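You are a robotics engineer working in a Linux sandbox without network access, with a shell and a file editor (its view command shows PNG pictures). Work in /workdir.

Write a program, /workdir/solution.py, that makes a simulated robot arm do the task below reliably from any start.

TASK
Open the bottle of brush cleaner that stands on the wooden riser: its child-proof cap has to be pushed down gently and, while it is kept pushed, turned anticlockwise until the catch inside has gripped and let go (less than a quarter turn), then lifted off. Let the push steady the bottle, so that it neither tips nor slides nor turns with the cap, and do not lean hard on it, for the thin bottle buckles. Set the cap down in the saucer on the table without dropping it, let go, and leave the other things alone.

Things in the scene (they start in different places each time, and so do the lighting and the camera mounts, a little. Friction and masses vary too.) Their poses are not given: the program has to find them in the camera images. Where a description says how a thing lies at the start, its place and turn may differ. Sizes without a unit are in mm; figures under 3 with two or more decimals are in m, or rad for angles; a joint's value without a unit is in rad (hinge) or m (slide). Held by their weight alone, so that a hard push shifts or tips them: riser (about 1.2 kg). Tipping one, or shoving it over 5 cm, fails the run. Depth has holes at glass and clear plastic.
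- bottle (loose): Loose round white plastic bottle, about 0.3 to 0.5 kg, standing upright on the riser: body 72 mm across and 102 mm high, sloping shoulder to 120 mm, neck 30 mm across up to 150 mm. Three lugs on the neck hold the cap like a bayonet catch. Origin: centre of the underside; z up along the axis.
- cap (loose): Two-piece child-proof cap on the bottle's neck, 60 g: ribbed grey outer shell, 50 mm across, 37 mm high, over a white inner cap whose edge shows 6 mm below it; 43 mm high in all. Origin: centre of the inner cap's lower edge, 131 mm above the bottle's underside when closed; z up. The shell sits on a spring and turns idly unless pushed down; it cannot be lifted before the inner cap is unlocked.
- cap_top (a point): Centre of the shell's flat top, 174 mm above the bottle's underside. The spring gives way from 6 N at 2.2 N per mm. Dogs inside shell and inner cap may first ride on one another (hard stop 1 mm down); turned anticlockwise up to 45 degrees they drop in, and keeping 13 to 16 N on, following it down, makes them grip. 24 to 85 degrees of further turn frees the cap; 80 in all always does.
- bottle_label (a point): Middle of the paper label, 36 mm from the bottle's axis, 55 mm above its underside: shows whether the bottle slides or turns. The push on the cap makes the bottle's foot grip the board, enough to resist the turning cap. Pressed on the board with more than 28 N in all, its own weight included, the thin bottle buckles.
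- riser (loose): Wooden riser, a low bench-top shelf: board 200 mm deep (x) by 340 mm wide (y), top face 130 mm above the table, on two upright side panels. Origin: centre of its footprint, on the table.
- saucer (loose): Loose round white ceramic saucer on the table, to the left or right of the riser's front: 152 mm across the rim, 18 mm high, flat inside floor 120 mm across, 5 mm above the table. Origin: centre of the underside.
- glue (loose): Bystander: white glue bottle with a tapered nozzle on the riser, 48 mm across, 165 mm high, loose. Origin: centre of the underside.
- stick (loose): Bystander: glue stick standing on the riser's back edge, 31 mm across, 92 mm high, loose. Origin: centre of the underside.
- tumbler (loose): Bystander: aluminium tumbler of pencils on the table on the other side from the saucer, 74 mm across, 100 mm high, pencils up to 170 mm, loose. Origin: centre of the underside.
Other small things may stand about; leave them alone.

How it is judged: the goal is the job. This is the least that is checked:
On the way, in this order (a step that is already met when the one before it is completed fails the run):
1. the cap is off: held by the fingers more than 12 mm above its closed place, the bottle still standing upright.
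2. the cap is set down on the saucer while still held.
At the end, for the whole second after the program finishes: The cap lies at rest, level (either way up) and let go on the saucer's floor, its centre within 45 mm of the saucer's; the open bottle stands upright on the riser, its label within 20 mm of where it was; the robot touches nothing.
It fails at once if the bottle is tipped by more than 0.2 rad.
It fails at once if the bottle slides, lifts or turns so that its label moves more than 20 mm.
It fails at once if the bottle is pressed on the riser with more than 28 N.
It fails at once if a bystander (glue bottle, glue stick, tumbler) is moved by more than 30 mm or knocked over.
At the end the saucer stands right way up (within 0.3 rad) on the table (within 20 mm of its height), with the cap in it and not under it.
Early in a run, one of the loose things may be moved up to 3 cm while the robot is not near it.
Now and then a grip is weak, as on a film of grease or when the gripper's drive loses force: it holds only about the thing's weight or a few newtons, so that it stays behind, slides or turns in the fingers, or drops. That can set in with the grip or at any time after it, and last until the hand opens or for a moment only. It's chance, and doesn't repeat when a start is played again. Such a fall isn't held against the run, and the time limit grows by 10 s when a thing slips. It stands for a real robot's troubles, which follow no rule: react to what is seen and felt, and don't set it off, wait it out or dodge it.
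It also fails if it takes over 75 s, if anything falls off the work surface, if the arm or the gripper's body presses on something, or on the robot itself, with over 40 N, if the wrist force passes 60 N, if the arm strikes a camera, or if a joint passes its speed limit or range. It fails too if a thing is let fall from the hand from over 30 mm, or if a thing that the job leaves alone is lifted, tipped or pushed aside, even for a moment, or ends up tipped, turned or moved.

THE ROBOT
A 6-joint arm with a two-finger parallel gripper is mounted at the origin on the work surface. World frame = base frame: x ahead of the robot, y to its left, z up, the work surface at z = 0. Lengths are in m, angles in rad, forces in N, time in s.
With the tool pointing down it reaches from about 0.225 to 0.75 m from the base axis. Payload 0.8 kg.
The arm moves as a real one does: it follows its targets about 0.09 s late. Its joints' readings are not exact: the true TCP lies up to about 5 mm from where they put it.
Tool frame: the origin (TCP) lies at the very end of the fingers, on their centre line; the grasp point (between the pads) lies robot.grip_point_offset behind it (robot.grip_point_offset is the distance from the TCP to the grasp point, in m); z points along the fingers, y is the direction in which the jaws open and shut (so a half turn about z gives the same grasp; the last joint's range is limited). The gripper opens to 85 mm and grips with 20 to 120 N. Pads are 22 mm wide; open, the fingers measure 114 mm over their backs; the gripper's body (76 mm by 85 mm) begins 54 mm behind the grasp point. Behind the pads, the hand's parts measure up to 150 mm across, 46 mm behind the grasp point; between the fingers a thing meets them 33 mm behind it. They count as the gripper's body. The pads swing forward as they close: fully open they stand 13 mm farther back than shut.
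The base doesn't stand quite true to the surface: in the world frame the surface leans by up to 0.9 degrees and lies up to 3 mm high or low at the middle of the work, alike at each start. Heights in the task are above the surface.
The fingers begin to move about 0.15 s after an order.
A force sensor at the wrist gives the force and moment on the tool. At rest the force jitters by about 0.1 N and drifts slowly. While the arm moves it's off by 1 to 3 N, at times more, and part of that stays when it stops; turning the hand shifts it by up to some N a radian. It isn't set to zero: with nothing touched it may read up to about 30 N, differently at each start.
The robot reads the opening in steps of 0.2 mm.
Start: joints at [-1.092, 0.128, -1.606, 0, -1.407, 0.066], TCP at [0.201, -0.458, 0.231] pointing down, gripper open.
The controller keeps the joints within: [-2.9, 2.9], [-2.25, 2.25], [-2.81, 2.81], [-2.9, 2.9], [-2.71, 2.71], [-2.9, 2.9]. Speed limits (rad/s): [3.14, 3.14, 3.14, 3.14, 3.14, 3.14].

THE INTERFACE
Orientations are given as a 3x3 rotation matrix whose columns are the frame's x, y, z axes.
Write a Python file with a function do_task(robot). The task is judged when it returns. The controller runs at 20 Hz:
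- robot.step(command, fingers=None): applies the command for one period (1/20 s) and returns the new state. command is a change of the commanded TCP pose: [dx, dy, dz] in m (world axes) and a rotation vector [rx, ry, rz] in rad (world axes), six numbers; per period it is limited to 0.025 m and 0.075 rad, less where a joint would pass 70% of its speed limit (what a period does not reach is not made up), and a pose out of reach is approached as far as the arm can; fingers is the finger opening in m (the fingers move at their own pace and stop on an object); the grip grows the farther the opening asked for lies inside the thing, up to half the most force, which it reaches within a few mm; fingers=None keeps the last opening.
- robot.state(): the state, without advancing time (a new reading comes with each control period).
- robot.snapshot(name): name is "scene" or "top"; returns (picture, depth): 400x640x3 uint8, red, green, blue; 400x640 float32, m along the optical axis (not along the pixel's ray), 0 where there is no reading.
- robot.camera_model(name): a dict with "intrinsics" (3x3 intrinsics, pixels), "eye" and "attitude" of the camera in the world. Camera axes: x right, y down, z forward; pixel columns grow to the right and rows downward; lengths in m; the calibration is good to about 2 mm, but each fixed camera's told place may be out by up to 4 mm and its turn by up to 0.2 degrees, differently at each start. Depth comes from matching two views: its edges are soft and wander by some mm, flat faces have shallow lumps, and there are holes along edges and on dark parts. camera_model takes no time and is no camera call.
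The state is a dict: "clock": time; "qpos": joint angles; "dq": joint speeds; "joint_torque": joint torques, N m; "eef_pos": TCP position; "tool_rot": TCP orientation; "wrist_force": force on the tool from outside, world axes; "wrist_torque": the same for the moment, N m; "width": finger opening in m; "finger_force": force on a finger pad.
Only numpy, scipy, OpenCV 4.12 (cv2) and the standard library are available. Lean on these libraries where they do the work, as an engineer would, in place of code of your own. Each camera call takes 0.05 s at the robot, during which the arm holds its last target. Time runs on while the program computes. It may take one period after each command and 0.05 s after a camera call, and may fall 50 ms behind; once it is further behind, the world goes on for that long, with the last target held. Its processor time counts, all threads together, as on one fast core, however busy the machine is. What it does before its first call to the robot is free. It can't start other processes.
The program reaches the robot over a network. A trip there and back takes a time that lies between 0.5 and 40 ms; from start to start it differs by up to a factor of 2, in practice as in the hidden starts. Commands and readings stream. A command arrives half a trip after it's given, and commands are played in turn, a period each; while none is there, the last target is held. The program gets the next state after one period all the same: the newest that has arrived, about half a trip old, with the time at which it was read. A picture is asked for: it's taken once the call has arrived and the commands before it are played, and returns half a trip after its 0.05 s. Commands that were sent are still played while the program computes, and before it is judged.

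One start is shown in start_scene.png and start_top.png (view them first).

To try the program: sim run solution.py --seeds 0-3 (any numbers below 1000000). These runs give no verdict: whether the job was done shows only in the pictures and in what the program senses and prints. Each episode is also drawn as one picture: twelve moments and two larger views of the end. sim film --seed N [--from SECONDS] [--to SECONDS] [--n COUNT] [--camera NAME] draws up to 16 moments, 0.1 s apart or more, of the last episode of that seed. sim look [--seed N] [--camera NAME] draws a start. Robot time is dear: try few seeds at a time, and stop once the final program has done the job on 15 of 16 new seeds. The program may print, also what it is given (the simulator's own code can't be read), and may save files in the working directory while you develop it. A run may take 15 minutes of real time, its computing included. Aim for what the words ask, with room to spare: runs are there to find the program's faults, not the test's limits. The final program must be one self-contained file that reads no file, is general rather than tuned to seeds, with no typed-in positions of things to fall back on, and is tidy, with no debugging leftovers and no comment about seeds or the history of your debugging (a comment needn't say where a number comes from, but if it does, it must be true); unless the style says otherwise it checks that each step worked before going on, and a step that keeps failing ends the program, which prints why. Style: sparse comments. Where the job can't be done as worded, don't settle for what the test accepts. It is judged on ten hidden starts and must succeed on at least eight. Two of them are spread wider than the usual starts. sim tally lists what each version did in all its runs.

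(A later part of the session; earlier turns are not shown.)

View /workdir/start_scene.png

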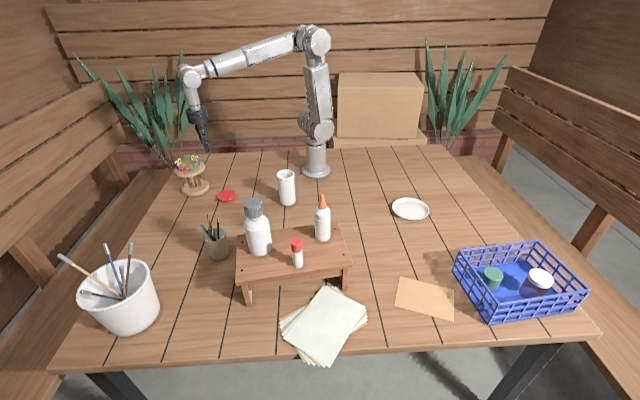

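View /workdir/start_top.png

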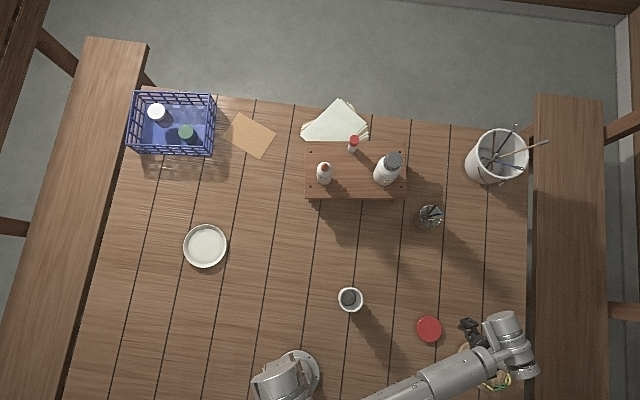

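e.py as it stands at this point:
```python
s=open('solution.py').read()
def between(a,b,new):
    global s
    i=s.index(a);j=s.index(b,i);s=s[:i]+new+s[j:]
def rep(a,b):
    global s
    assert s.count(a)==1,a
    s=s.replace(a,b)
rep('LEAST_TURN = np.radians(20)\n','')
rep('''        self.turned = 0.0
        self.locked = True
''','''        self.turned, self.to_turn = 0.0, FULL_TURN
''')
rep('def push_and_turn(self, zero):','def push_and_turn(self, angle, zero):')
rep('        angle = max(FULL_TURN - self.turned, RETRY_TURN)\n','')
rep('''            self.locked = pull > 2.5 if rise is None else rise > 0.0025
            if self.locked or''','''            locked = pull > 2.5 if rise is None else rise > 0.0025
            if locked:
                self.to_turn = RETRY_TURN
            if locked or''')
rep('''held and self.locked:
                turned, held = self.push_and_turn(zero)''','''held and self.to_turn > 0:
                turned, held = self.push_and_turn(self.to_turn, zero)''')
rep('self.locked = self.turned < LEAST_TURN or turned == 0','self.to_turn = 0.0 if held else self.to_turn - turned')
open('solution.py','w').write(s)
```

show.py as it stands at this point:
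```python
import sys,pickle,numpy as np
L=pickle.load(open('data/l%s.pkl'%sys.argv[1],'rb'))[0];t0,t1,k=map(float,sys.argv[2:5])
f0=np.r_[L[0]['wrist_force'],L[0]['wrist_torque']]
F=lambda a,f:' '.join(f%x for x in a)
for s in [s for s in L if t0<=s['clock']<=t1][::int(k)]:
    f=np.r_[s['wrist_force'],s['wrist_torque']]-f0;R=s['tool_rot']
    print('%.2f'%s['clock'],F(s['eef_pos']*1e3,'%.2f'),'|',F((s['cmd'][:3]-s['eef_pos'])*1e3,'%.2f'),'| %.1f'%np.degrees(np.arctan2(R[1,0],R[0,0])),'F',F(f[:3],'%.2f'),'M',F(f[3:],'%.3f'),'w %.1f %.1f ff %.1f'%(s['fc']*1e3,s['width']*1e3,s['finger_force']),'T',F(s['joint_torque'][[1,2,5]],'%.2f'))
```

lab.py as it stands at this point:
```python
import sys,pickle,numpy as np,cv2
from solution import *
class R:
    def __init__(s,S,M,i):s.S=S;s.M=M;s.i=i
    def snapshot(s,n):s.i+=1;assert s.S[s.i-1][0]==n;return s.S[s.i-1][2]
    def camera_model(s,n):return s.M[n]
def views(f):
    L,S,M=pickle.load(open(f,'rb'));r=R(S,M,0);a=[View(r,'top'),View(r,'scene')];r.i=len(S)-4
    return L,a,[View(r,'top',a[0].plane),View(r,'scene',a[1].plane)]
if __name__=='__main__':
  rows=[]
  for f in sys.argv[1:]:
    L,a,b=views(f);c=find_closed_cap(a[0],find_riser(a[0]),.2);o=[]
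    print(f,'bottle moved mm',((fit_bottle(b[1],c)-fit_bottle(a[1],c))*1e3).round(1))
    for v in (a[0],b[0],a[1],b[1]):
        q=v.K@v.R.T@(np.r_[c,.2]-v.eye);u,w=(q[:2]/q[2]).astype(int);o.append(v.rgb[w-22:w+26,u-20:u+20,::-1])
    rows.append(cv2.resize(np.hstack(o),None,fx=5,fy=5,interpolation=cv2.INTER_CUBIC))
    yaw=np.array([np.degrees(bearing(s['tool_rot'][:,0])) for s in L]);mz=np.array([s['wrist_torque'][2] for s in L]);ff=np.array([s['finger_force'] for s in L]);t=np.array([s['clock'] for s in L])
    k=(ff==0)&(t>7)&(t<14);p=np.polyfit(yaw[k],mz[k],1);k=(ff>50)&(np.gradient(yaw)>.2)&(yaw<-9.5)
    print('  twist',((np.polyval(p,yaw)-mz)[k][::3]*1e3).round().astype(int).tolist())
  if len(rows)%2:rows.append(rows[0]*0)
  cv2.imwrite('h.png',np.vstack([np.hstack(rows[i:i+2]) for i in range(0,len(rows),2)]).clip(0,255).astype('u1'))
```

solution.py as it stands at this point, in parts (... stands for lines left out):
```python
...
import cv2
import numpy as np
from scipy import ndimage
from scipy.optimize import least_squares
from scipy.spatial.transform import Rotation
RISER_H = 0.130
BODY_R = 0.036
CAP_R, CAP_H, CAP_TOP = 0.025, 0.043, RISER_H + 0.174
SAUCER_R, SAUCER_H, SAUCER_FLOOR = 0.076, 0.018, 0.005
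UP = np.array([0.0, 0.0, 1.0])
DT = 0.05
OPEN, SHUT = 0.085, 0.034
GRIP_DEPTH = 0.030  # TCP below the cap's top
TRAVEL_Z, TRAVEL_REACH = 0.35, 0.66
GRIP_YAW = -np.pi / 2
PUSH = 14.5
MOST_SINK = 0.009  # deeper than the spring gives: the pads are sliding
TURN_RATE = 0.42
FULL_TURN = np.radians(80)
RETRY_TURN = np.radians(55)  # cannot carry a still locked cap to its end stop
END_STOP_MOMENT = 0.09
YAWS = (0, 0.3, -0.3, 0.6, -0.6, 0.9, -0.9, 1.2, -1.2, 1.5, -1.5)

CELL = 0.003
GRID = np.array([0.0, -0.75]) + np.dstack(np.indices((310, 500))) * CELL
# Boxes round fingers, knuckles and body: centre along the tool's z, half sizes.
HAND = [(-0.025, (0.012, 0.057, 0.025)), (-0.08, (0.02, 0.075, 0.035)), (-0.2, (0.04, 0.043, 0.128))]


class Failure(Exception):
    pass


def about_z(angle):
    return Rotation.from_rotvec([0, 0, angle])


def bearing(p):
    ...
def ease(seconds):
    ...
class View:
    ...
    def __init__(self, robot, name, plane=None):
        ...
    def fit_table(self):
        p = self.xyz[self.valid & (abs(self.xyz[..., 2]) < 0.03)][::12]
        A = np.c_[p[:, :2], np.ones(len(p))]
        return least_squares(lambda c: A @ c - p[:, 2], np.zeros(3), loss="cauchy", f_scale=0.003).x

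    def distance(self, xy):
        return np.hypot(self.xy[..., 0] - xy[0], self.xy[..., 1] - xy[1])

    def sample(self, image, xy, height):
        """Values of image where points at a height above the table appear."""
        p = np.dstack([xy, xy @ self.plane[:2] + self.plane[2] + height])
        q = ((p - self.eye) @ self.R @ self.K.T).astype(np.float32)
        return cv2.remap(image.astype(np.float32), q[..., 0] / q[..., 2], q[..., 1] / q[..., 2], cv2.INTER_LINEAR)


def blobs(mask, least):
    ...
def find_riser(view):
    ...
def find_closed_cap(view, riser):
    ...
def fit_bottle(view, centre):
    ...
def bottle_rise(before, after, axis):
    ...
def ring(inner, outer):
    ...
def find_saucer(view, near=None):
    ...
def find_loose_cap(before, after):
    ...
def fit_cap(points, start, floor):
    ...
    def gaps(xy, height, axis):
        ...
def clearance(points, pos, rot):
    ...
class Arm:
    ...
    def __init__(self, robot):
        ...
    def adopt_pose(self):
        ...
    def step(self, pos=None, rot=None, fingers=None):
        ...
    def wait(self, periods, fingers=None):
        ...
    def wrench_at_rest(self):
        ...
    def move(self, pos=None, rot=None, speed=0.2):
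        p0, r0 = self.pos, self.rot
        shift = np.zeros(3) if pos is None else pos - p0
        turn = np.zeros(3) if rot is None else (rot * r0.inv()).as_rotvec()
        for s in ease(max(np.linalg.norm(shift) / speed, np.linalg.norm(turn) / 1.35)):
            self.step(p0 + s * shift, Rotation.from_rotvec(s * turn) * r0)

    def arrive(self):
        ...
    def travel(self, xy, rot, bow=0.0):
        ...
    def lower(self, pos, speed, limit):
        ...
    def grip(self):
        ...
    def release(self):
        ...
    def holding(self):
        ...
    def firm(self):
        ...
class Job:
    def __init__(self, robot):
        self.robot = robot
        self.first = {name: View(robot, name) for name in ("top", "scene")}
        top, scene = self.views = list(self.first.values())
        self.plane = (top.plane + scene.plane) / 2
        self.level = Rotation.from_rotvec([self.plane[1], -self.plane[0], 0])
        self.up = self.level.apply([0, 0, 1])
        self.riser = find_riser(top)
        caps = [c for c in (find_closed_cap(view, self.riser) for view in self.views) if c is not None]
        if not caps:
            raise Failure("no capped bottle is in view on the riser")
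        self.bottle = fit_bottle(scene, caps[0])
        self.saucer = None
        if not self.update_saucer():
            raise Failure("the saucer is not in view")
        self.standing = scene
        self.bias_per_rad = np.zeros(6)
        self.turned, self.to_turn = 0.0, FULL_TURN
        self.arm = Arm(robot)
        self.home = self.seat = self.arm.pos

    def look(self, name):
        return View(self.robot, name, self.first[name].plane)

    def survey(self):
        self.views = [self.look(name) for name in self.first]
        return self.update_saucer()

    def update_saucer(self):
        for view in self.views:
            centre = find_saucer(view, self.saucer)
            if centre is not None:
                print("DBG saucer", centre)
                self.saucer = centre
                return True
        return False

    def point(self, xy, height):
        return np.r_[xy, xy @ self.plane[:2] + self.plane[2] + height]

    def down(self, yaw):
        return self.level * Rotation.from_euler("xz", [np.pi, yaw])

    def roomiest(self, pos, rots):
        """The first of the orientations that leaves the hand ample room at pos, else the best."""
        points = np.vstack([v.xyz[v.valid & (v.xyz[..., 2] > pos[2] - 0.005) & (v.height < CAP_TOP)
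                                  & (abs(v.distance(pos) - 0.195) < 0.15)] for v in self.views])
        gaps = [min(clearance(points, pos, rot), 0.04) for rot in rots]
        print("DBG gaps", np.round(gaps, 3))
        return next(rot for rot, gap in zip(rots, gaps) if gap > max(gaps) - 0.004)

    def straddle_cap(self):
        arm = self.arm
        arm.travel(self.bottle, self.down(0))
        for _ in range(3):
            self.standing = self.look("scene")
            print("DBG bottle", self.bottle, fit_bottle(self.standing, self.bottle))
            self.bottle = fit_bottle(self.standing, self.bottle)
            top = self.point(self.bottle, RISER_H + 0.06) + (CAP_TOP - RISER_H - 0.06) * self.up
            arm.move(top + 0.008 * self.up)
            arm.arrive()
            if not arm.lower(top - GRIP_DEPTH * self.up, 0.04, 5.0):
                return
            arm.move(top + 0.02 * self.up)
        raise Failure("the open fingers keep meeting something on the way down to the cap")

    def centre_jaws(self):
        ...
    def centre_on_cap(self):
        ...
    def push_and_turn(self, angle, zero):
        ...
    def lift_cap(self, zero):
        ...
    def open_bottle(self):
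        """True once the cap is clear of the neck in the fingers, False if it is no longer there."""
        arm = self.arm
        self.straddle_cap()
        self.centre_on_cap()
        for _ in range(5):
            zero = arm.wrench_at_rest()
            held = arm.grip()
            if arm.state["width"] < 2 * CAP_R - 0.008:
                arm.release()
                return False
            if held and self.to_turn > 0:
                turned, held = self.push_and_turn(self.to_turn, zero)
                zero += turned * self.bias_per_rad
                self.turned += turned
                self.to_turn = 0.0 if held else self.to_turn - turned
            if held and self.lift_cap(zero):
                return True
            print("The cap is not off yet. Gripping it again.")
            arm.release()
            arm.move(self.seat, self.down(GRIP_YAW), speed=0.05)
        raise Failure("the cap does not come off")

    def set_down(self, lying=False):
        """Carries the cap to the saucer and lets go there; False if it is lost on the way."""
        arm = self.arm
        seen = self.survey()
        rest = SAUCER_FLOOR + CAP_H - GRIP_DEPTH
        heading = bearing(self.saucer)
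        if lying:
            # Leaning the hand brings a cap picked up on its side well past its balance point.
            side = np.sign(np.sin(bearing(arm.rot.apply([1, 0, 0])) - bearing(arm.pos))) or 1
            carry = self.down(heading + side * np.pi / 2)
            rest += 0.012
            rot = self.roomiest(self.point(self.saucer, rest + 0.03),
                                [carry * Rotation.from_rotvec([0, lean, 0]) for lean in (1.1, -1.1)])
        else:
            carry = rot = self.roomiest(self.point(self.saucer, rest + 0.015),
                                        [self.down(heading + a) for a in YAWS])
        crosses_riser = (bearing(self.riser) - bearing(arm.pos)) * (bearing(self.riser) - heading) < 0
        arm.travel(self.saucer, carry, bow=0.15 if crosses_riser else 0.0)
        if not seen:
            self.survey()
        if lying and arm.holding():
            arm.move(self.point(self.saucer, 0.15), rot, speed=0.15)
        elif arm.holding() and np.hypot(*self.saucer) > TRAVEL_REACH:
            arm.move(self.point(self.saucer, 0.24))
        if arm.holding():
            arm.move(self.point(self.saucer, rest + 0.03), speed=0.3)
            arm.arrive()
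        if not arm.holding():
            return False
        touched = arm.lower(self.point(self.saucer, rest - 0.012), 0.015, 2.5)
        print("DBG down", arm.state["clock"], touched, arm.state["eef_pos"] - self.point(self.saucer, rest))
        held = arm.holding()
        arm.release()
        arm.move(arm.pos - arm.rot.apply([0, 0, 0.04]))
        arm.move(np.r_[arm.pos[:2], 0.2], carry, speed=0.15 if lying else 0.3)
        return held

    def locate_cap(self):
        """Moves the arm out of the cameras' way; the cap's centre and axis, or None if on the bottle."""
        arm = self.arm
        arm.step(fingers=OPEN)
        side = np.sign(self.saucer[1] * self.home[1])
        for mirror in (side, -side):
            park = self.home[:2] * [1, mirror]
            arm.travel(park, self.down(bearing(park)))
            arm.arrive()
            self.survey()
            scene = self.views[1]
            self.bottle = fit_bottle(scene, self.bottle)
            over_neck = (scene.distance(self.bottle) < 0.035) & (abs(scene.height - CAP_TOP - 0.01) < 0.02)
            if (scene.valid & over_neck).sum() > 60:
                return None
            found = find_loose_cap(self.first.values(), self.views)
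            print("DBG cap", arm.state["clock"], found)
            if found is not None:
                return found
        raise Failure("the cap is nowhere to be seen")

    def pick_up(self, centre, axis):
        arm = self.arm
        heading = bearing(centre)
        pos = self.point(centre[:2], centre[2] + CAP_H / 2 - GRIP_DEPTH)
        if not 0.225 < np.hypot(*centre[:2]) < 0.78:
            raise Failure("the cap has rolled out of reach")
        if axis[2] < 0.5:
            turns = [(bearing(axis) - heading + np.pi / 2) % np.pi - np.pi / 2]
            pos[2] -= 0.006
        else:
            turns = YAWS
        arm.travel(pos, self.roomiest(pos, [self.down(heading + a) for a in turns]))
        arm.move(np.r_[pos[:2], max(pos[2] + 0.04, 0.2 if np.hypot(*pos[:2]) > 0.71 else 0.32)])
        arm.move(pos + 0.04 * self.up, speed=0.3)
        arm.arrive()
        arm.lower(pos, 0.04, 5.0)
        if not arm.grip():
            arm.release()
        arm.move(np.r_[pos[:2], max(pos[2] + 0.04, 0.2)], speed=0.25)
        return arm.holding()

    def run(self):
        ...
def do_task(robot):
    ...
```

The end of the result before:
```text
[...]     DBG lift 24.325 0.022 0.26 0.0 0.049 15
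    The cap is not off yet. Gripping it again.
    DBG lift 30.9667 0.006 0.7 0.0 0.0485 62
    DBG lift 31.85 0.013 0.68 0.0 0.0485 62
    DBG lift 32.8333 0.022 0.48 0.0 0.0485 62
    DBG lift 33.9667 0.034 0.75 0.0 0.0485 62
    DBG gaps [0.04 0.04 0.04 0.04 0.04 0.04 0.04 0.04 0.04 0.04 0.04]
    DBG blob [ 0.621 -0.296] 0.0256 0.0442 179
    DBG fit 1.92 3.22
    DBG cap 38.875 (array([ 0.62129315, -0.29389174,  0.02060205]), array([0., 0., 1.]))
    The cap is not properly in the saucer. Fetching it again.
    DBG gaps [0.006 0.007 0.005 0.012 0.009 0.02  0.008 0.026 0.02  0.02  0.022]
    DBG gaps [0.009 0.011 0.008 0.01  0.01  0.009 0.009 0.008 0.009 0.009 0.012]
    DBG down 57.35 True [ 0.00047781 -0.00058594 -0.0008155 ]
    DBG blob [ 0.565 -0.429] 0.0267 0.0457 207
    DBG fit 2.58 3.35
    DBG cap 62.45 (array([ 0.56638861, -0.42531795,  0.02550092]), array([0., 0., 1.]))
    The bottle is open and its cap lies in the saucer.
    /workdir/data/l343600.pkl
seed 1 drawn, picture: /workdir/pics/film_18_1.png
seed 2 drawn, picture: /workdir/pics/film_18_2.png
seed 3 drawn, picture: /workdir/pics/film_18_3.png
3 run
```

```bash
cd /workdir; sim film --seed 1 --from 35 --to 54 --n 16
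```

```text
picture: /workdir/pics/part_0_1.png
```

View /workdir/pics/part_0_1.png

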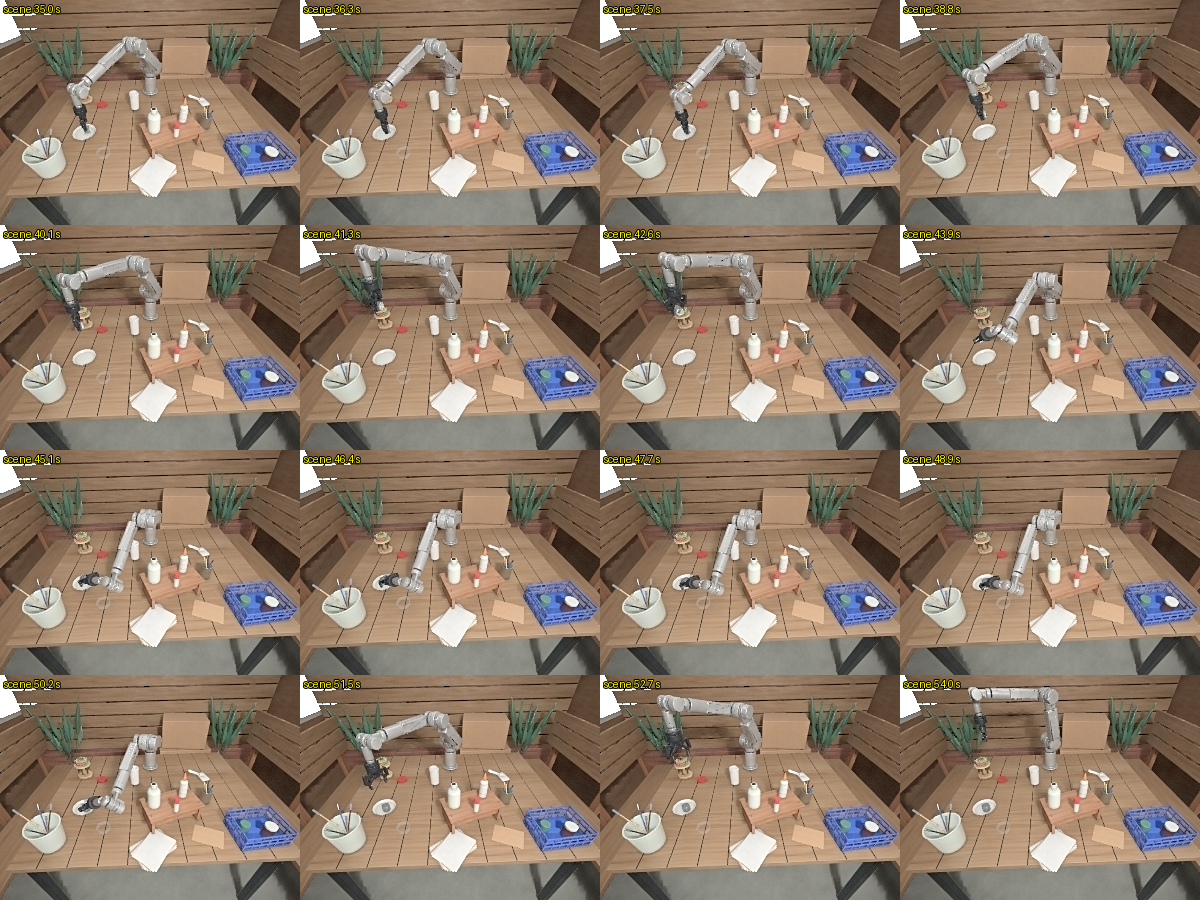

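```bash
cd /workdir; cat ed.py - > e.py <<'E'
between('# Boxes round','\n\nclass Failure','''# Boxes round fingers, knuckles, body and wrist: centre along the tool's z, half sizes.
HAND = [(-0.025, (0.012, 0.057, 0.025)), (-0.08, (0.02, 0.075, 0.035)),
        (-0.17, (0.04, 0.043, 0.098)), (-0.31, (0.06, 0.09, 0.06))]
''')
between('    def roomiest','    def straddle_cap','''    def roomiest(self, pos, rots, above):
        """The first orientation that keeps the hand well clear of things higher than above, else the best."""
        points = np.vstack([v.xyz[v.valid & (v.height > above) & (v.height < CAP_TOP)
                                  & (abs(v.distance(pos) - 0.245) < 0.2)] for v in self.views])
        gaps = [min(clearance(points, pos, rot), 0.03) for rot in rots]
        print("DBG gaps", np.round(gaps, 3))
        return next(rot for rot, gap in zip(rots, gaps) if gap > max(gaps) - 0.004)

''')
between('    def set_down','    def locate_cap','''    def set_down(self, lying=False):
        """Carries the cap to the saucer and lets go there; False if it is lost on the way."""
        arm = self.arm
        rest = SAUCER_FLOOR + CAP_H - GRIP_DEPTH
        heading = bearing(self.saucer)
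        if lying:
            # Leaning the hand brings a cap picked up on its side well past its balance point.
            side = np.sign(np.sin(bearing(arm.rot.apply([1, 0, 0])) - bearing(arm.pos))) or 1
            carry = self.down(heading + side * np.pi / 2)
            rest += 0.012
            leans = [carry * Rotation.from_rotvec([0, lean, 0]) for lean in (1.1, -1.1)]
            leans.sort(key=lambda r: r.apply(UP)[:2] @ (self.saucer - self.riser))
            rot = self.roomiest(self.point(self.saucer, rest), leans, above=0.065)
            lead = 0.022 * rot.apply(UP)[:2]
        else:
            rots = [self.down(heading + a) for a in YAWS]
            carry = rot = self.roomiest(self.point(self.saucer, rest), rots, above=0.06)
            lead = np.zeros(2)
        crosses_riser = (bearing(self.riser) - bearing(arm.pos)) * (bearing(self.riser) - heading) < 0
        arm.travel(self.saucer, carry, bow=0.15 if crosses_riser else 0.0)
        if not arm.holding():
            return False
        if not self.saucer_seen:
            self.survey()
        spot = self.saucer + lead
        if lying:
            arm.move(self.point(spot, 0.15), rot, speed=0.15)
        elif np.hypot(*spot) > TRAVEL_REACH:
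            arm.move(self.point(spot, 0.24))
        arm.move(self.point(spot, rest + 0.03), speed=0.3)
        arm.arrive()
        if arm.holding():
            touched = arm.lower(self.point(spot, rest - 0.012), 0.015, 2.5)
            print("DBG down", arm.state["clock"], touched, arm.state["eef_pos"] - self.point(spot, rest))
        held = arm.holding()
        arm.release()
        arm.move(arm.pos - 0.04 * arm.rot.apply(UP))
        arm.move(np.r_[arm.pos[:2], 0.2], carry, speed=0.15 if lying else 0.3)
        return held

''')
between('    def survey','    def point','''    def survey(self):
        self.views = [self.look(name) for name in self.first]
        self.update_saucer()

    def update_saucer(self):
        for view in self.views:
            centre = find_saucer(view, self.saucer)
            self.saucer_seen = centre is not None
            if self.saucer_seen:
                self.saucer = centre
                print("DBG saucer", centre)
                return

''')
rep('''        self.saucer = None
        if not self.update_saucer():''','''        self.saucer, self.saucer_seen = None, False
        self.update_saucer()
        if not self.saucer_seen:''')
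rep('''self.lift_cap(zero):
                return True''','''self.lift_cap(zero):
                self.survey()
                return True''')
rep('''        arm.travel(pos, self.roomiest(pos, [self.down(heading + a) for a in turns]))''','''        arm.travel(pos, self.roomiest(pos, [self.down(heading + a) for a in turns], above=centre[2] - 0.01))''')
open('solution.py','w').write(s)
E
python3 e.py
(cat solution.py fault.py; echo "FAULTS={318291:dict(drop=2.0),321196:dict(drop=2.1),316512:dict(drop=0.0)}"; cat log.py) > t.py;  sim run t.py --seeds 0-1 | grep -v -e 'DBG lift';sim run t.py --seeds 5 | grep -v -e 'DBG lift'
```

```text
seed 0: ran (40.2 s, 0.47 s of it while the program computed)
  peaks (forces smoothed over 0.04 s; joint_speed as a share of its limit): {'wrist_N': 14.87, 'joint_speed': 0.39}
  printed:
    DBG saucer [0.468 0.462]
    DBG bottle [ 0.6371217  -0.08956919] [ 0.63703536 -0.08942123]
    DBG touch 8.7167 -0.181 -0.0032
    DBG touch 13.4167 -0.113 -0.0026
    DBG turned [2.05667e+01 8.00000e+01 1.45737e+01 2.57000e-02 4.60000e-03]
    DBG saucer [0.471 0.444]
    DBG gaps [0.03 0.03 0.03 0.03 0.03 0.03 0.03 0.03 0.03 0.03 0.03]
    DBG down 33.7167 True [ 0.00034453 -0.00011038 -0.00117032]
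    DBG saucer [0.471 0.444]
    DBG blob [0.47  0.444] 0.0284 0.0446 222
    DBG fit 1.91 3.3
    DBG cap 38.3667 (array([0.46858306, 0.44366779, 0.02666051]), array([0., 0., 1.]))
    The bottle is open and its cap lies in the saucer.
    /workdir/data/l316512.pkl
seed 1: ran (55.28 s, 0.43 s of it while the program computed)
  peaks (forces smoothed over 0.04 s; joint_speed as a share of its limit): {'wrist_N': 15.25, 'joint_speed': 0.49}
  printed:
    DBG saucer [ 0.513 -0.459]
    DBG bottle [ 0.66686646 -0.00474748] [ 0.66669203 -0.00557291]
    DBG touch 9.25 -0.257 -0.0031
    DBG touch 13.85 0.287 0.0031
    DBG turned [2.1050e+01 8.0000e+01 1.4619e+01 4.2000e-02 4.6000e-03]
    DBG saucer [ 0.537 -0.468]
    DBG gaps [0.03 0.03 0.03 0.03 0.03 0.03 0.03 0.03 0.03 0.03 0.03]
    DBG saucer [ 0.537 -0.468]
    DBG blob [ 0.516 -0.357] 0.0284 0.0488 203
    DBG fit 3.06 2.35
    DBG cap 30.4 (array([ 0.51664744, -0.35983855,  0.02651123]), array([-0.13052619,  0.99144486,  0.        ]))
    The cap is not properly in the saucer. Fetching it again.
    DBG gaps [0.03]
    DBG gaps [0.008 0.03 ]
    DBG down 47.5833 True [ 0.0004758  -0.00047958  0.00205683]
    DBG saucer [ 0.537 -0.468]
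    DBG blob [ 0.533 -0.462] 0.0264 0.0331 205
    DBG cap 53.4833 (array([ 0.53252679, -0.46229729,  0.02602546]), array([0., 0., 1.]))
    The bottle is open and its cap lies in the saucer.
    /workdir/data/l318291.pkl
seed 0 drawn, picture: /workdir/pics/film_20_0.png
seed 1 drawn, picture: /workdir/pics/film_20_1.png
2 run
seed 5: ran (54.2 s, 0.47 s of it while the program computed)
  peaks (forces smoothed over 0.04 s; joint_speed as a share of its limit): {'wrist_N': 14.75, 'joint_speed': 0.39}
  printed:
    DBG saucer [ 0.495 -0.303]
    DBG bottle [0.63339195 0.10273455] [0.63401152 0.10343158]
    DBG touch 9.6083 -0.266 -0.0023
    DBG touch 14.3083 0.128 0.0023
    DBG turned [2.15583e+01 8.00000e+01 1.46943e+01 7.11000e-02 4.40000e-03]
    DBG saucer [ 0.468 -0.291]
    DBG gaps [0.03 0.03 0.03 0.03 0.03 0.03 0.03 0.03 0.03 0.03 0.03]
    DBG saucer [ 0.468 -0.291]
    DBG blob [ 0.414 -0.105] 0.0246 0.045 181
    DBG fit 2.06 3.36
    DBG cap 31.4083 (array([ 0.4148799 , -0.10593333,  0.02152424]), array([0., 0., 1.]))
    The cap is not properly in the saucer. Fetching it again.
    DBG gaps [ 0.004  0.002  0.003  0.006  0.005  0.006  0.003  0.005 -0.008 -0.001
     -0.006]
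    DBG gaps [0.03 0.03 0.03 0.03 0.03 0.03 0.03 0.03 0.03 0.03 0.03]
    DBG down 47.475 True [ 0.00025881 -0.00047028  0.0002652 ]
    DBG saucer [ 0.468 -0.291]
    DBG blob [ 0.467 -0.294] 0.0258 0.0438 187
    DBG fit 2.25 3.66
    DBG cap 52.325 (array([ 0.46847146, -0.29433484,  0.02659243]), array([0., 0., 1.]))
    The bottle is open and its cap lies in the saucer.
    /workdir/data/l321196.pkl
seed 5 drawn, picture: /workdir/pics/film_21_5.png
1 run
```

```bash
cd /workdir; python3 show.py 316512 25 26.6 2; python3 - <<'E'
from lab import *
def go(f,t,pos,rots,above):
    L,S,M=pickle.load(open(f'data/l{f}.pkl','rb'));i=[k for k,s in enumerate(S) if s[0]=='top' and s[1]>t][0];r=R(S,M,i)
    for n in('top','scene'):
      v=View(r,n)
      for solid in (v.valid, v.valid&(cv2.morphologyEx(v.depth.astype('f4'),cv2.MORPH_GRADIENT,np.ones((3,3)))<.03)):
        p=v.xyz[solid&(v.height>above)&(v.height<CAP_TOP)&(abs(v.distance(pos)-.245)<.2)]
        for rot in rots:
            l=rot.inv().apply(p-pos);g=np.min([(abs(l-[0,0,z])-h).max(1) for z,h in HAND],0)
            print(f,n,round(clearance(p,pos,rot),3),p[g.argmin()].round(3),end=' | ')
        print()
d=lambda y:Rotation.from_euler('xz',[np.pi,y])
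go(321196,30,np.array([.415,-.106,.013]),[d(0),d(1.2)],.0115)
go(318291,29,np.array([.537,-.468,.02]),[d(bearing([.537,-.468])+np.pi/2)*Rotation.from_rotvec([0,l,0]) for l in(1.1,-1.1)],.065)
E
```

```text
25.42 640.15 -87.64 306.74 | -0.13 0.36 1.72 | -10.0 F -3.31 -0.86 -0.35 M -0.210 -0.021 -0.111 w 34.0 48.2 ff 61.8 T -22.85 13.91 0.07
25.52 639.74 -87.62 308.77 | 0.28 0.34 14.52 | -10.0 F -2.72 -1.77 -2.60 M -0.208 -0.031 -0.108 w 34.0 48.2 ff 61.8 T -22.39 21.21 0.06
25.62 639.33 -87.60 322.00 | 0.68 0.32 19.78 | -10.0 F -2.93 -1.88 -1.42 M -0.205 -0.024 -0.111 w 34.0 48.2 ff 61.8 T -21.96 18.72 0.06
25.72 639.93 -87.69 341.26 | 0.09 0.40 8.74 | -10.0 F -4.88 -0.38 0.10 M -0.208 -0.019 -0.104 w 34.0 48.2 ff 61.8 T -22.53 10.07 0.05
25.82 640.64 -87.77 351.39 | -1.84 2.48 -1.39 | -10.0 F -3.69 -1.31 0.81 M -0.208 -0.029 -0.107 w 34.0 48.2 ff 61.8 T -25.37 6.23 0.05
25.92 639.07 -86.69 350.15 | -3.96 7.30 -0.15 | -9.9 F -2.99 -1.43 -0.80 M -0.245 -0.039 -0.109 w 34.0 48.2 ff 61.8 T -34.27 9.08 0.06
26.02 635.11 -81.09 348.66 | -6.20 11.29 1.34 | -9.5 F -3.70 -2.15 -0.23 M -0.239 -0.051 -0.105 w 34.0 48.2 ff 61.8 T -33.65 10.04 0.03
26.12 628.88 -71.35 349.10 | -8.72 14.51 0.90 | -8.6 F -2.24 -2.61 0.16 M -0.239 -0.048 -0.113 w 34.0 48.2 ff 61.8 T -31.20 9.57 -0.01
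26.22 620.26 -58.37 349.38 | -11.36 17.38 0.62 | -7.5 F -3.96 -0.60 -1.27 M -0.235 -0.055 -0.117 w 34.0 48.2 ff 61.8 T -30.30 9.82 -0.05
26.32 609.07 -42.55 349.46 | -13.82 19.74 0.54 | -6.1 F -2.98 -2.11 -1.10 M -0.238 -0.051 -0.120 w 34.0 48.2 ff 61.8 T -28.99 10.22 -0.08
26.42 595.48 -24.37 349.53 | -15.96 21.47 0.47 | -4.3 F -1.83 -2.93 -0.18 M -0.237 -0.055 -0.120 w 34.0 48.2 ff 61.8 T -27.24 10.61 -0.06
26.52 579.82 -4.43 349.66 | -17.55 22.58 0.34 | -2.3 F -3.65 0.03 -0.76 M -0.236 -0.065 -0.120 w 34.0 48.2 ff 61.8 T -25.25 11.04 -0.07
321196 top 0.041 [ 0.494 -0.116  0.107] | 321196 top 0.004 [ 0.495 -0.113  0.103] | 
321196 top 0.043 [ 0.495 -0.112  0.124] | 321196 top 0.008 [ 0.495 -0.112  0.124] | 
321196 scene -0.0 [ 0.421 -0.161  0.021] | 321196 scene -0.0 [ 0.48  -0.122  0.11 ] | 
321196 scene 0.047 [ 0.448 -0.224  0.013] | 321196 scene 0.021 [ 0.513 -0.105  0.126] | 
318291 top 0.009 [ 0.267 -0.661  0.16 ] | 318291 top 0.066 [ 0.697 -0.057  0.095] | 
318291 top 0.111 [ 0.732 -0.525  0.088] | 318291 top 0.077 [ 0.688 -0.052  0.115] | 
318291 scene 0.088 [ 0.18  -0.611  0.106] | 318291 scene 0.055 [ 0.708 -0.058  0.119] | 
318291 scene 0.09 [ 0.18  -0.611  0.106] | 318291 scene 0.058 [ 0.708 -0.058  0.119] |
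```

```bash
cd /workdir; cat ed.py - > e.py <<'E'
rep('''    def sample(self''','''    def solid(self):
        """Valid pixels, less those that float between a near edge and its background."""
        return self.valid & (cv2.morphologyEx(self.depth, cv2.MORPH_GRADIENT, np.ones((3, 3))) < 0.03)

    def sample(self''')
rep('v.xyz[v.valid & (v.height > above)','v.xyz[v.solid() & (v.height > above)')
rep('''        for s in ease(max(np.linalg.norm(shift) / speed, np''','''        length = np.linalg.norm(shift)
        for s in ease(max(length / speed, 1.3 * np.sqrt(length), np''')
rep('self.level.apply([0, 0, 1])','self.level.apply(UP)')
open('solution.py','w').write(s)
E
python3 e.py; cp solution.py dev.py; sed -i -e '/print("DBG/d' -e 's/touched = arm.lower/arm.lower/' solution.py
(cat dev.py fault.py; echo "FAULTS={316512:dict(drop=0.3)}"; cat log.py) > t.py;  sim run t.py --seeds 0; cat solution.py | sed -n '165,520p'
```

```text
seed 0: stopped at 64.74 s: the program stopped with an error, or used up its computing time (64.74 s, 0.42 s of it while the program computed)
  peaks (forces smoothed over 0.04 s; joint_speed as a share of its limit): {'wrist_N': 14.76, 'joint_speed': 0.39}
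  printed:
    Traceback (most recent call last):
      File "/workdir/t.py", line 608, in do_task
        _p.dump((l.L,l.S,{n:robot.camera_model(n) for n in('top','scene')}),open(f,'wb'))
        ~~~~~~~^^^^^^^^^^^^^^^^^^^^^^^^^^^^^^^^^^^^^^^^^^^^^^^^^^^^^^^^^^^^^^^^^^^^^^^^^^
    OSError: [Errno 27] File too large
    DBG saucer [0.468 0.462]
    DBG bottle [ 0.63702735 -0.08893453] [ 0.63729165 -0.08927579]
    DBG touch 8.9083 -0.217 -0.0029
    DBG touch 13.6583 -0.241 -0.0022
    DBG turned [2.07583e+01 8.00000e+01 1.41646e+01 2.57000e-02 4.50000e-03]
    DBG lift 22.1083 0.006 0.63 0.0 0.0482 62
    DBG lift 22.9667 0.013 0.65 0.0 0.0482 62
    DBG lift 23.925 0.022 0.41 0.0 0.0482 62
    DBG lift 25.0333 0.034 0.63 0.0 0.0482 62
    DBG saucer [0.471 0.444]
    DBG gaps [0.03 0.03 0.03 0.03 0.03 0.03 0.03 0.03 0.03 0.03 0.03]
    DBG saucer [0.471 0.444]
    The cap is not properly in the saucer. Fetching it again.
    DBG bottle [ 0.63774629 -0.08941725] [ 0.63703034 -0.08884207]
    DBG touch 39.3917 -0.054 -0.0043
    DBG touch 44.1917 -0.05 -0.0018
    DBG lift 47.2917 0.006 0.69 0.0 0.0485 62
    DBG lift 48.1583 0.013 0.52 0.0 0.0485 62
    DBG lift 49.1167 0.022 0.32 0.0 0.0485 62
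    DBG lift 50.225 0.034 0.62 0.0 0.0485 62
    DBG saucer [0.471 0.444]
    DBG gaps [0.03 0.03 0.03 0.03 0.03 0.03 0.03 0.03 0.03 0.03 0.03]
    DBG down 59.5 True [ 0.00031067 -0.00010533 -0.00204927]
    DBG saucer [0.471 0.444]
    DBG blob [0.475 0.443] 0.0295 0.0447 240
    DBG fit 2.02 3.36
    DBG cap 64.3 (array([0.4693006 , 0.44344146, 0.0273547 ]), array([0., 0., 1.]))
    The bottle is open and its cap lies in the saucer.
    /workdir/data/l316512.pkl
seed 0 drawn, picture: /workdir/pics/film_22_0.png
1 run
    fresh = [b.valid & ((a.depth - b.depth > 0.012) | (a.depth == 0))
             & (b.height > 0.015) & (b.height < 0.2) & (b.saturation < 0.3) for a, b in zip(before, after)]
    for view, mask in zip(after, fresh):
        fits = []
        for blob in blobs(ndimage.binary_opening(mask, iterations=2), 50)[:5]:
            middle, radius = cv2.minEnclosingCircle(view.xy[ndimage.binary_erosion(blob)].astype(np.float32))
            top = np.percentile(view.height[blob], 90)
            ground = view.valid & (abs(view.distance(middle) - 0.047) < 0.01) & (abs(top - view.height - 0.042) < 0.02)
            if not 0.012 < radius < 0.04 or ground.sum() < 60:
                continue
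            floor = np.median(view.height[ground])
            near = [m & (v.distance(middle) < 0.045) & (v.height > floor + 0.016) for v, m in zip(after, fresh)]
            points = np.vstack([np.c_[v.xy[m], v.height[m]] for v, m in zip(after, near)])
            if top - floor < 0.037:  # open side up: the thin rim is blurred away
                fits.append((0.003, np.r_[middle, floor + CAP_H / 2], UP))
            elif len(points) > 40:
                fits.append(fit_cap(points, middle, floor))
        if fits:
            return min(fits, key=lambda fit: fit[0])[1:]
    return None


def fit_cap(points, start, floor):
    """Misfit, centre and axis of the standing or lying cylinder that suits the points best."""
    def gaps(xy, height, axis):
        p = points - np.r_[xy, height]
        across = np.linalg.norm(p - np.outer(p @ axis, axis), axis=1)
        return np.maximum(across - CAP_R, abs(p @ axis) - CAP_H / 2)

    poses = [(floor + CAP_H / 2, UP)]
    poses += [(floor + CAP_R, about_z(a).apply([1, 0, 0])) for a in np.arange(24) * np.pi / 24]
    fits = []
    for height, axis in poses:
        fit = least_squares(gaps, start, args=(height, axis), loss="soft_l1", f_scale=0.002, max_nfev=12)
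        fits.append((abs(fit.fun).mean(), np.r_[fit.x, height], axis))
    return min(fits, key=lambda fit: fit[0])


def clearance(points, pos, rot):
    """Gap between the open hand and the points, ignoring a few stray ones."""
    if len(points) < 5:
        return np.inf
    local = rot.inv().apply(points - pos)
    gaps = [(abs(local - [0, 0, z]) - half).max(1) for z, half in HAND]
    return np.partition(np.min(gaps, 0), 4)[4]


class Arm:
    """Keeps the commanded pose and moves it smoothly."""

    def __init__(self, robot):
        self.robot = robot
        self.state = robot.state()
        self.adopt_pose()

    def adopt_pose(self):
        self.pos = np.array(self.state["eef_pos"])
        self.rot = Rotation.from_matrix(self.state["tool_rot"])

    def step(self, pos=None, rot=None, fingers=None):
        """One period; returns the wrist's force and moment."""
        pos = self.pos if pos is None else pos
        rot = self.rot if rot is None else rot
        self.state = self.robot.step(np.r_[pos - self.pos, (rot * self.rot.inv()).as_rotvec()], fingers)
        self.pos, self.rot = pos, rot
        return np.r_[self.state["wrist_force"], self.state["wrist_torque"]]

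    def wait(self, periods, fingers=None):
        return np.mean([self.step(fingers=fingers) for _ in range(periods)], 0)

    def wrench_at_rest(self):
        self.wait(5)
        return self.wait(4)

    def move(self, pos=None, rot=None, speed=0.2):
        p0, r0 = self.pos, self.rot
        shift = np.zeros(3) if pos is None else pos - p0
        turn = np.zeros(3) if rot is None else (rot * r0.inv()).as_rotvec()
        length = np.linalg.norm(shift)
        for s in ease(max(length / speed, 1.3 * np.sqrt(length), np.linalg.norm(turn) / 1.35)):
            self.step(p0 + s * shift, Rotation.from_rotvec(s * turn) * r0)

    def arrive(self):
        """Waits for the arm and makes up what the controller's limits have cut off."""
        pos, rot = self.pos, self.rot
        for _ in range(3):
            self.wait(5)
            twist = (rot.inv() * Rotation.from_matrix(self.state["tool_rot"])).magnitude()
            if np.linalg.norm(self.state["eef_pos"] - pos) < 0.004 and twist < 0.02:
                return
            self.wait(5)
            self.adopt_pose()
            self.move(pos, rot, speed=0.08)
        raise Failure(f"the arm cannot reach {pos.round(3)}")

    def travel(self, xy, rot, bow=0.0):
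        """Rises and swings round the base to above xy, bowing the path inwards by bow."""
        r0, r1 = (min(np.hypot(*p[:2]), TRAVEL_REACH) for p in (self.pos, xy))
        a0, a1 = bearing(self.pos), bearing(xy)
        self.move(about_z(a0).apply([r0, 0, TRAVEL_Z]), speed=0.3)
        hand = about_z(-a0) * self.rot
        turn = (about_z(-a1) * rot * hand.inv()).as_rotvec()
        length = np.hypot(abs(r1 - r0) + 2 * bow, (a1 - a0) * max(r0, r1))
        spin = max(np.linalg.norm(turn + [0, 0, a1 - a0]), 0.7 * np.linalg.norm(turn), abs(a1 - a0))
        for s in ease(max(length / 0.38, spin / 1.3)):
            swing = about_z(a0 + s * (a1 - a0))
            radius = r0 + s * (r1 - r0) - bow * np.sin(np.pi * s)
            self.step(swing.apply([radius, 0, TRAVEL_Z]), swing * Rotation.from_rotvec(s * turn) * hand)

    def lower(self, pos, speed, limit):
        """Moves down to pos; stops and returns True if something pushes back."""
        zero = self.wrench_at_rest()[2]
        periods = int(np.linalg.norm(pos - self.pos) / speed / DT) + 2
        force = 0.0
        for p in [*np.linspace(self.pos, pos, periods), pos, pos, pos]:
            force += 0.6 * (self.step(p)[2] - zero - force)
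            if force > limit:
                self.step(np.r_[p[:2], self.state["eef_pos"][2] - 0.001])
                if self.wrench_at_rest()[2] - zero > limit / 3:
                    return True
                return self.lower(pos, speed / 2, limit + 0.5) if speed > 0.005 else True
        return False

    def grip(self):
        for width in np.r_[0.075, 0.068, 0.062, np.arange(0.058, 0.044, -0.001)]:
            self.step(fingers=width)
        self.wait(7, SHUT)
        return self.firm()

    def release(self):
        for width in self.state["width"] + np.arange(-0.003, 0.006, 0.0015):
            self.step(fingers=min(width, OPEN))
        self.wait(9, OPEN)

    def holding(self):
        return SHUT + 0.003 < self.state["width"] < 0.07

    def firm(self):
        return self.holding() and self.state["finger_force"] > 25


class Job:
    def __init__(self, robot):
        self.robot = robot
        self.first = {name: View(robot, name) for name in ("top", "scene")}
        top, scene = self.views = list(self.first.values())
        self.plane = (top.plane + scene.plane) / 2
        self.level = Rotation.from_rotvec([self.plane[1], -self.plane[0], 0])
        self.up = self.level.apply(UP)
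        self.riser = find_riser(top)
        caps = [c for c in (find_closed_cap(view, self.riser) for view in self.views) if c is not None]
        if not caps:
            raise Failure("no capped bottle is in view on the riser")
        self.bottle = fit_bottle(scene, caps[0])
        self.saucer, self.saucer_seen = None, False
        self.update_saucer()
        if not self.saucer_seen:
            raise Failure("the saucer is not in view")
        self.standing = scene
        self.bias_per_rad = np.zeros(6)
        self.turned, self.to_turn = 0.0, FULL_TURN
        self.arm = Arm(robot)
        self.home = self.seat = self.arm.pos

    def look(self, name):
        return View(self.robot, name, self.first[name].plane)

    def survey(self):
        self.views = [self.look(name) for name in self.first]
        self.update_saucer()

    def update_saucer(self):
        for view in self.views:
            centre = find_saucer(view, self.saucer)
            self.saucer_seen = centre is not None
            if self.saucer_seen:
                self.saucer = centre
                return

    def point(self, xy, height):
        return np.r_[xy, xy @ self.plane[:2] + self.plane[2] + height]

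    def down(self, yaw):
        return self.level * Rotation.from_euler("xz", [np.pi, yaw])

    def roomiest(self, pos, rots, above):
        """The first orientation that keeps the hand well clear of things higher than above, else the best."""
        points = np.vstack([v.xyz[v.solid() & (v.height > above) & (v.height < CAP_TOP)
                                  & (abs(v.distance(pos) - 0.245) < 0.2)] for v in self.views])
        gaps = [min(clearance(points, pos, rot), 0.03) for rot in rots]
        return next(rot for rot, gap in zip(rots, gaps) if gap > max(gaps) - 0.004)

    def straddle_cap(self):
        arm = self.arm
        arm.travel(self.bottle, self.down(0))
        for _ in range(3):
            self.standing = self.look("scene")
            self.bottle = fit_bottle(self.standing, self.bottle)
            top = self.point(self.bottle, RISER_H + 0.06) + (CAP_TOP - RISER_H - 0.06) * self.up
            arm.move(top + 0.008 * self.up)
            arm.arrive()
            if not arm.lower(top - GRIP_DEPTH * self.up, 0.04, 5.0):
                return
            arm.move(top + 0.02 * self.up)
        raise Failure("the open fingers keep meeting something on the way down to the cap")

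    def centre_jaws(self):
        """Closes until a pad just touches the cap, then centres on it; returns the untouched wrench."""
        arm = self.arm
        zero = arm.wrench_at_rest()
        jaw = arm.rot.apply([0, 1, 0])
        for width in np.r_[np.arange(0.083, 0.071, -0.002), np.arange(0.071, 0.042, -0.0007)]:
            last = arm.state["width"]
            side = np.cross(self.up, (arm.step(fingers=width) - zero)[3:]) @ jaw
            if abs(side) > 0.04 or arm.state["finger_force"] > 2:
                offset = np.sign(side) * max((last + arm.state["width"]) / 4 - CAP_R + 0.0002, 0)
                arm.wait(6, OPEN)
                arm.move(arm.pos + offset * jaw, speed=0.05)
                return zero
        raise Failure("the fingers find no cap on the bottle")

    def centre_on_cap(self):
        ahead = self.centre_jaws()
        self.arm.move(rot=self.down(GRIP_YAW))
        self.bias_per_rad = (self.centre_jaws() - ahead) / GRIP_YAW
        self.seat = self.arm.pos

    def push_and_turn(self, angle, zero):
        """Turns only while the push is on; returns the angle made and whether the grip lasted."""
        arm = self.arm
        start = arm.state["eef_pos"][2]
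        turned = rate = push = twist = 0.0
        dwell = 0
        for _ in range(200):
            turned = min(turned + rate * DT, angle)
            feed = np.clip((PUSH - push) * 6e-5, -0.0005, 0.0003)
            wrench = arm.step(arm.pos - feed * self.up, self.down(GRIP_YAW + turned))
            wrench -= zero + turned * self.bias_per_rad
            push += 0.6 * (wrench[2] - push)
            twist += 0.4 * (-wrench[5] - twist)
            rate += 0.4 * (TURN_RATE * np.clip((push - PUSH + 3) / 1.5, 0, 1) - rate)
            if start - arm.state["eef_pos"][2] > MOST_SINK or not arm.firm():
                break
            dwell += turned == angle
            if dwell > 4 or (self.turned + turned > FULL_TURN + 0.1 and twist > END_STOP_MOMENT):
                return turned, True
        return turned, False

    def lift_cap(self, zero):
        """Lifts in short stages; puts the cap back if the bottle follows or the grip gives way."""
        arm = self.arm
        for height in (0.006, 0.013, 0.022, 0.034):
            arm.move(self.seat + height * self.up, speed=0.03)
            arm.wait(6 if height < 0.01 else 1)
            pull = zero[2] - arm.wait(3)[2]
            rise = bottle_rise(self.standing, self.look("scene"), self.bottle)
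            locked = pull > 2.5 if rise is None else rise > 0.0025
            if locked:
                self.to_turn = RETRY_TURN
            if locked or not arm.firm():
                if arm.holding():
                    arm.lower(self.seat, 0.015, 4.0)
                return False
        return True

    def open_bottle(self):
        """True once the cap is clear of the neck in the fingers, False if it is no longer there."""
        arm = self.arm
        self.straddle_cap()
        self.centre_on_cap()
        for _ in range(5):
            zero = arm.wrench_at_rest()
            held = arm.grip()
            if arm.state["width"] < 2 * CAP_R - 0.008:
                arm.release()
                return False
            if held and self.to_turn > 0:
                turned, held = self.push_and_turn(self.to_turn, zero)
                zero += turned * self.bias_per_rad
                self.turned += turned
                self.to_turn = 0.0 if held else self.to_turn - turned
            if held and self.lift_cap(zero):
                self.survey()
                return True
            print("The cap is not off yet. Gripping it again.")
            arm.release()
            arm.move(self.seat, self.down(GRIP_YAW), speed=0.05)
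        raise Failure("the cap does not come off")

    def set_down(self, lying=False):
        """Carries the cap to the saucer and lets go there; False if it is lost on the way."""
        arm = self.arm
        rest = SAUCER_FLOOR + CAP_H - GRIP_DEPTH
        heading = bearing(self.saucer)
        if lying:
            # Leaning the hand brings a cap picked up on its side well past its balance point.
            side = np.sign(np.sin(bearing(arm.rot.apply([1, 0, 0])) - bearing(arm.pos))) or 1
            carry = self.down(heading + side * np.pi / 2)
            rest += 0.012
            leans = [carry * Rotation.from_rotvec([0, lean, 0]) for lean in (1.1, -1.1)]
            leans.sort(key=lambda r: r.apply(UP)[:2] @ (self.saucer - self.riser))
            rot = self.roomiest(self.point(self.saucer, rest), leans, above=0.065)
            lead = 0.022 * rot.apply(UP)[:2]
        else:
            rots = [self.down(heading + a) for a in YAWS]
            carry = rot = self.roomiest(self.point(self.saucer, rest), rots, above=0.06)
            lead = np.zeros(2)
        crosses_riser = (bearing(self.riser) - bearing(arm.pos)) * (bearing(self.riser) - heading) < 0
        arm.travel(self.saucer, carry, bow=0.15 if crosses_riser else 0.0)
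        if not arm.holding():
            return False
        if not self.saucer_seen:
            self.survey()
        spot = self.saucer + lead
        if lying:
            arm.move(self.point(spot, 0.15), rot, speed=0.15)
        elif np.hypot(*spot) > TRAVEL_REACH:
            arm.move(self.point(spot, 0.24))
        arm.move(self.point(spot, rest + 0.03), speed=0.3)
        arm.arrive()
        if arm.holding():
            arm.lower(self.point(spot, rest - 0.012), 0.015, 2.5)
        held = arm.holding()
        arm.release()
        arm.move(arm.pos - 0.04 * arm.rot.apply(UP))
        arm.move(np.r_[arm.pos[:2], 0.2], carry, speed=0.15 if lying else 0.3)
        return held

    def locate_cap(self):
        """Moves the arm out of the cameras' way; the cap's centre and axis, or None if on the bottle."""
        arm = self.arm
        arm.step(fingers=OPEN)
        side = np.sign(self.saucer[1] * self.home[1])
        for mirror in (side, -side):
            park = self.home[:2] * [1, mirror]
            arm.travel(park, self.down(bearing(park)))
            arm.arrive()
            self.survey()
            scene = self.views[1]
            self.bottle = fit_bottle(scene, self.bottle)
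            over_neck = (scene.distance(self.bottle) < 0.035) & (abs(scene.height - CAP_TOP - 0.01) < 0.02)
            if (scene.valid & over_neck).sum() > 60:
                return None
            found = find_loose_cap(self.first.values(), self.views)
            if found is not None:
                return found
        raise Failure("the cap is nowhere to be seen")

    def pick_up(self, centre, axis):
        arm = self.arm
        heading = bearing(centre)
        pos = self.point(centre[:2], centre[2] + CAP_H / 2 - GRIP_DEPTH)
        if not 0.225 < np.hypot(*centre[:2]) < 0.78:
            raise Failure("the cap has rolled out of reach")
        if axis[2] < 0.5:
            turns = [(bearing(axis) - heading + np.pi / 2) % np.pi - np.pi / 2]
```

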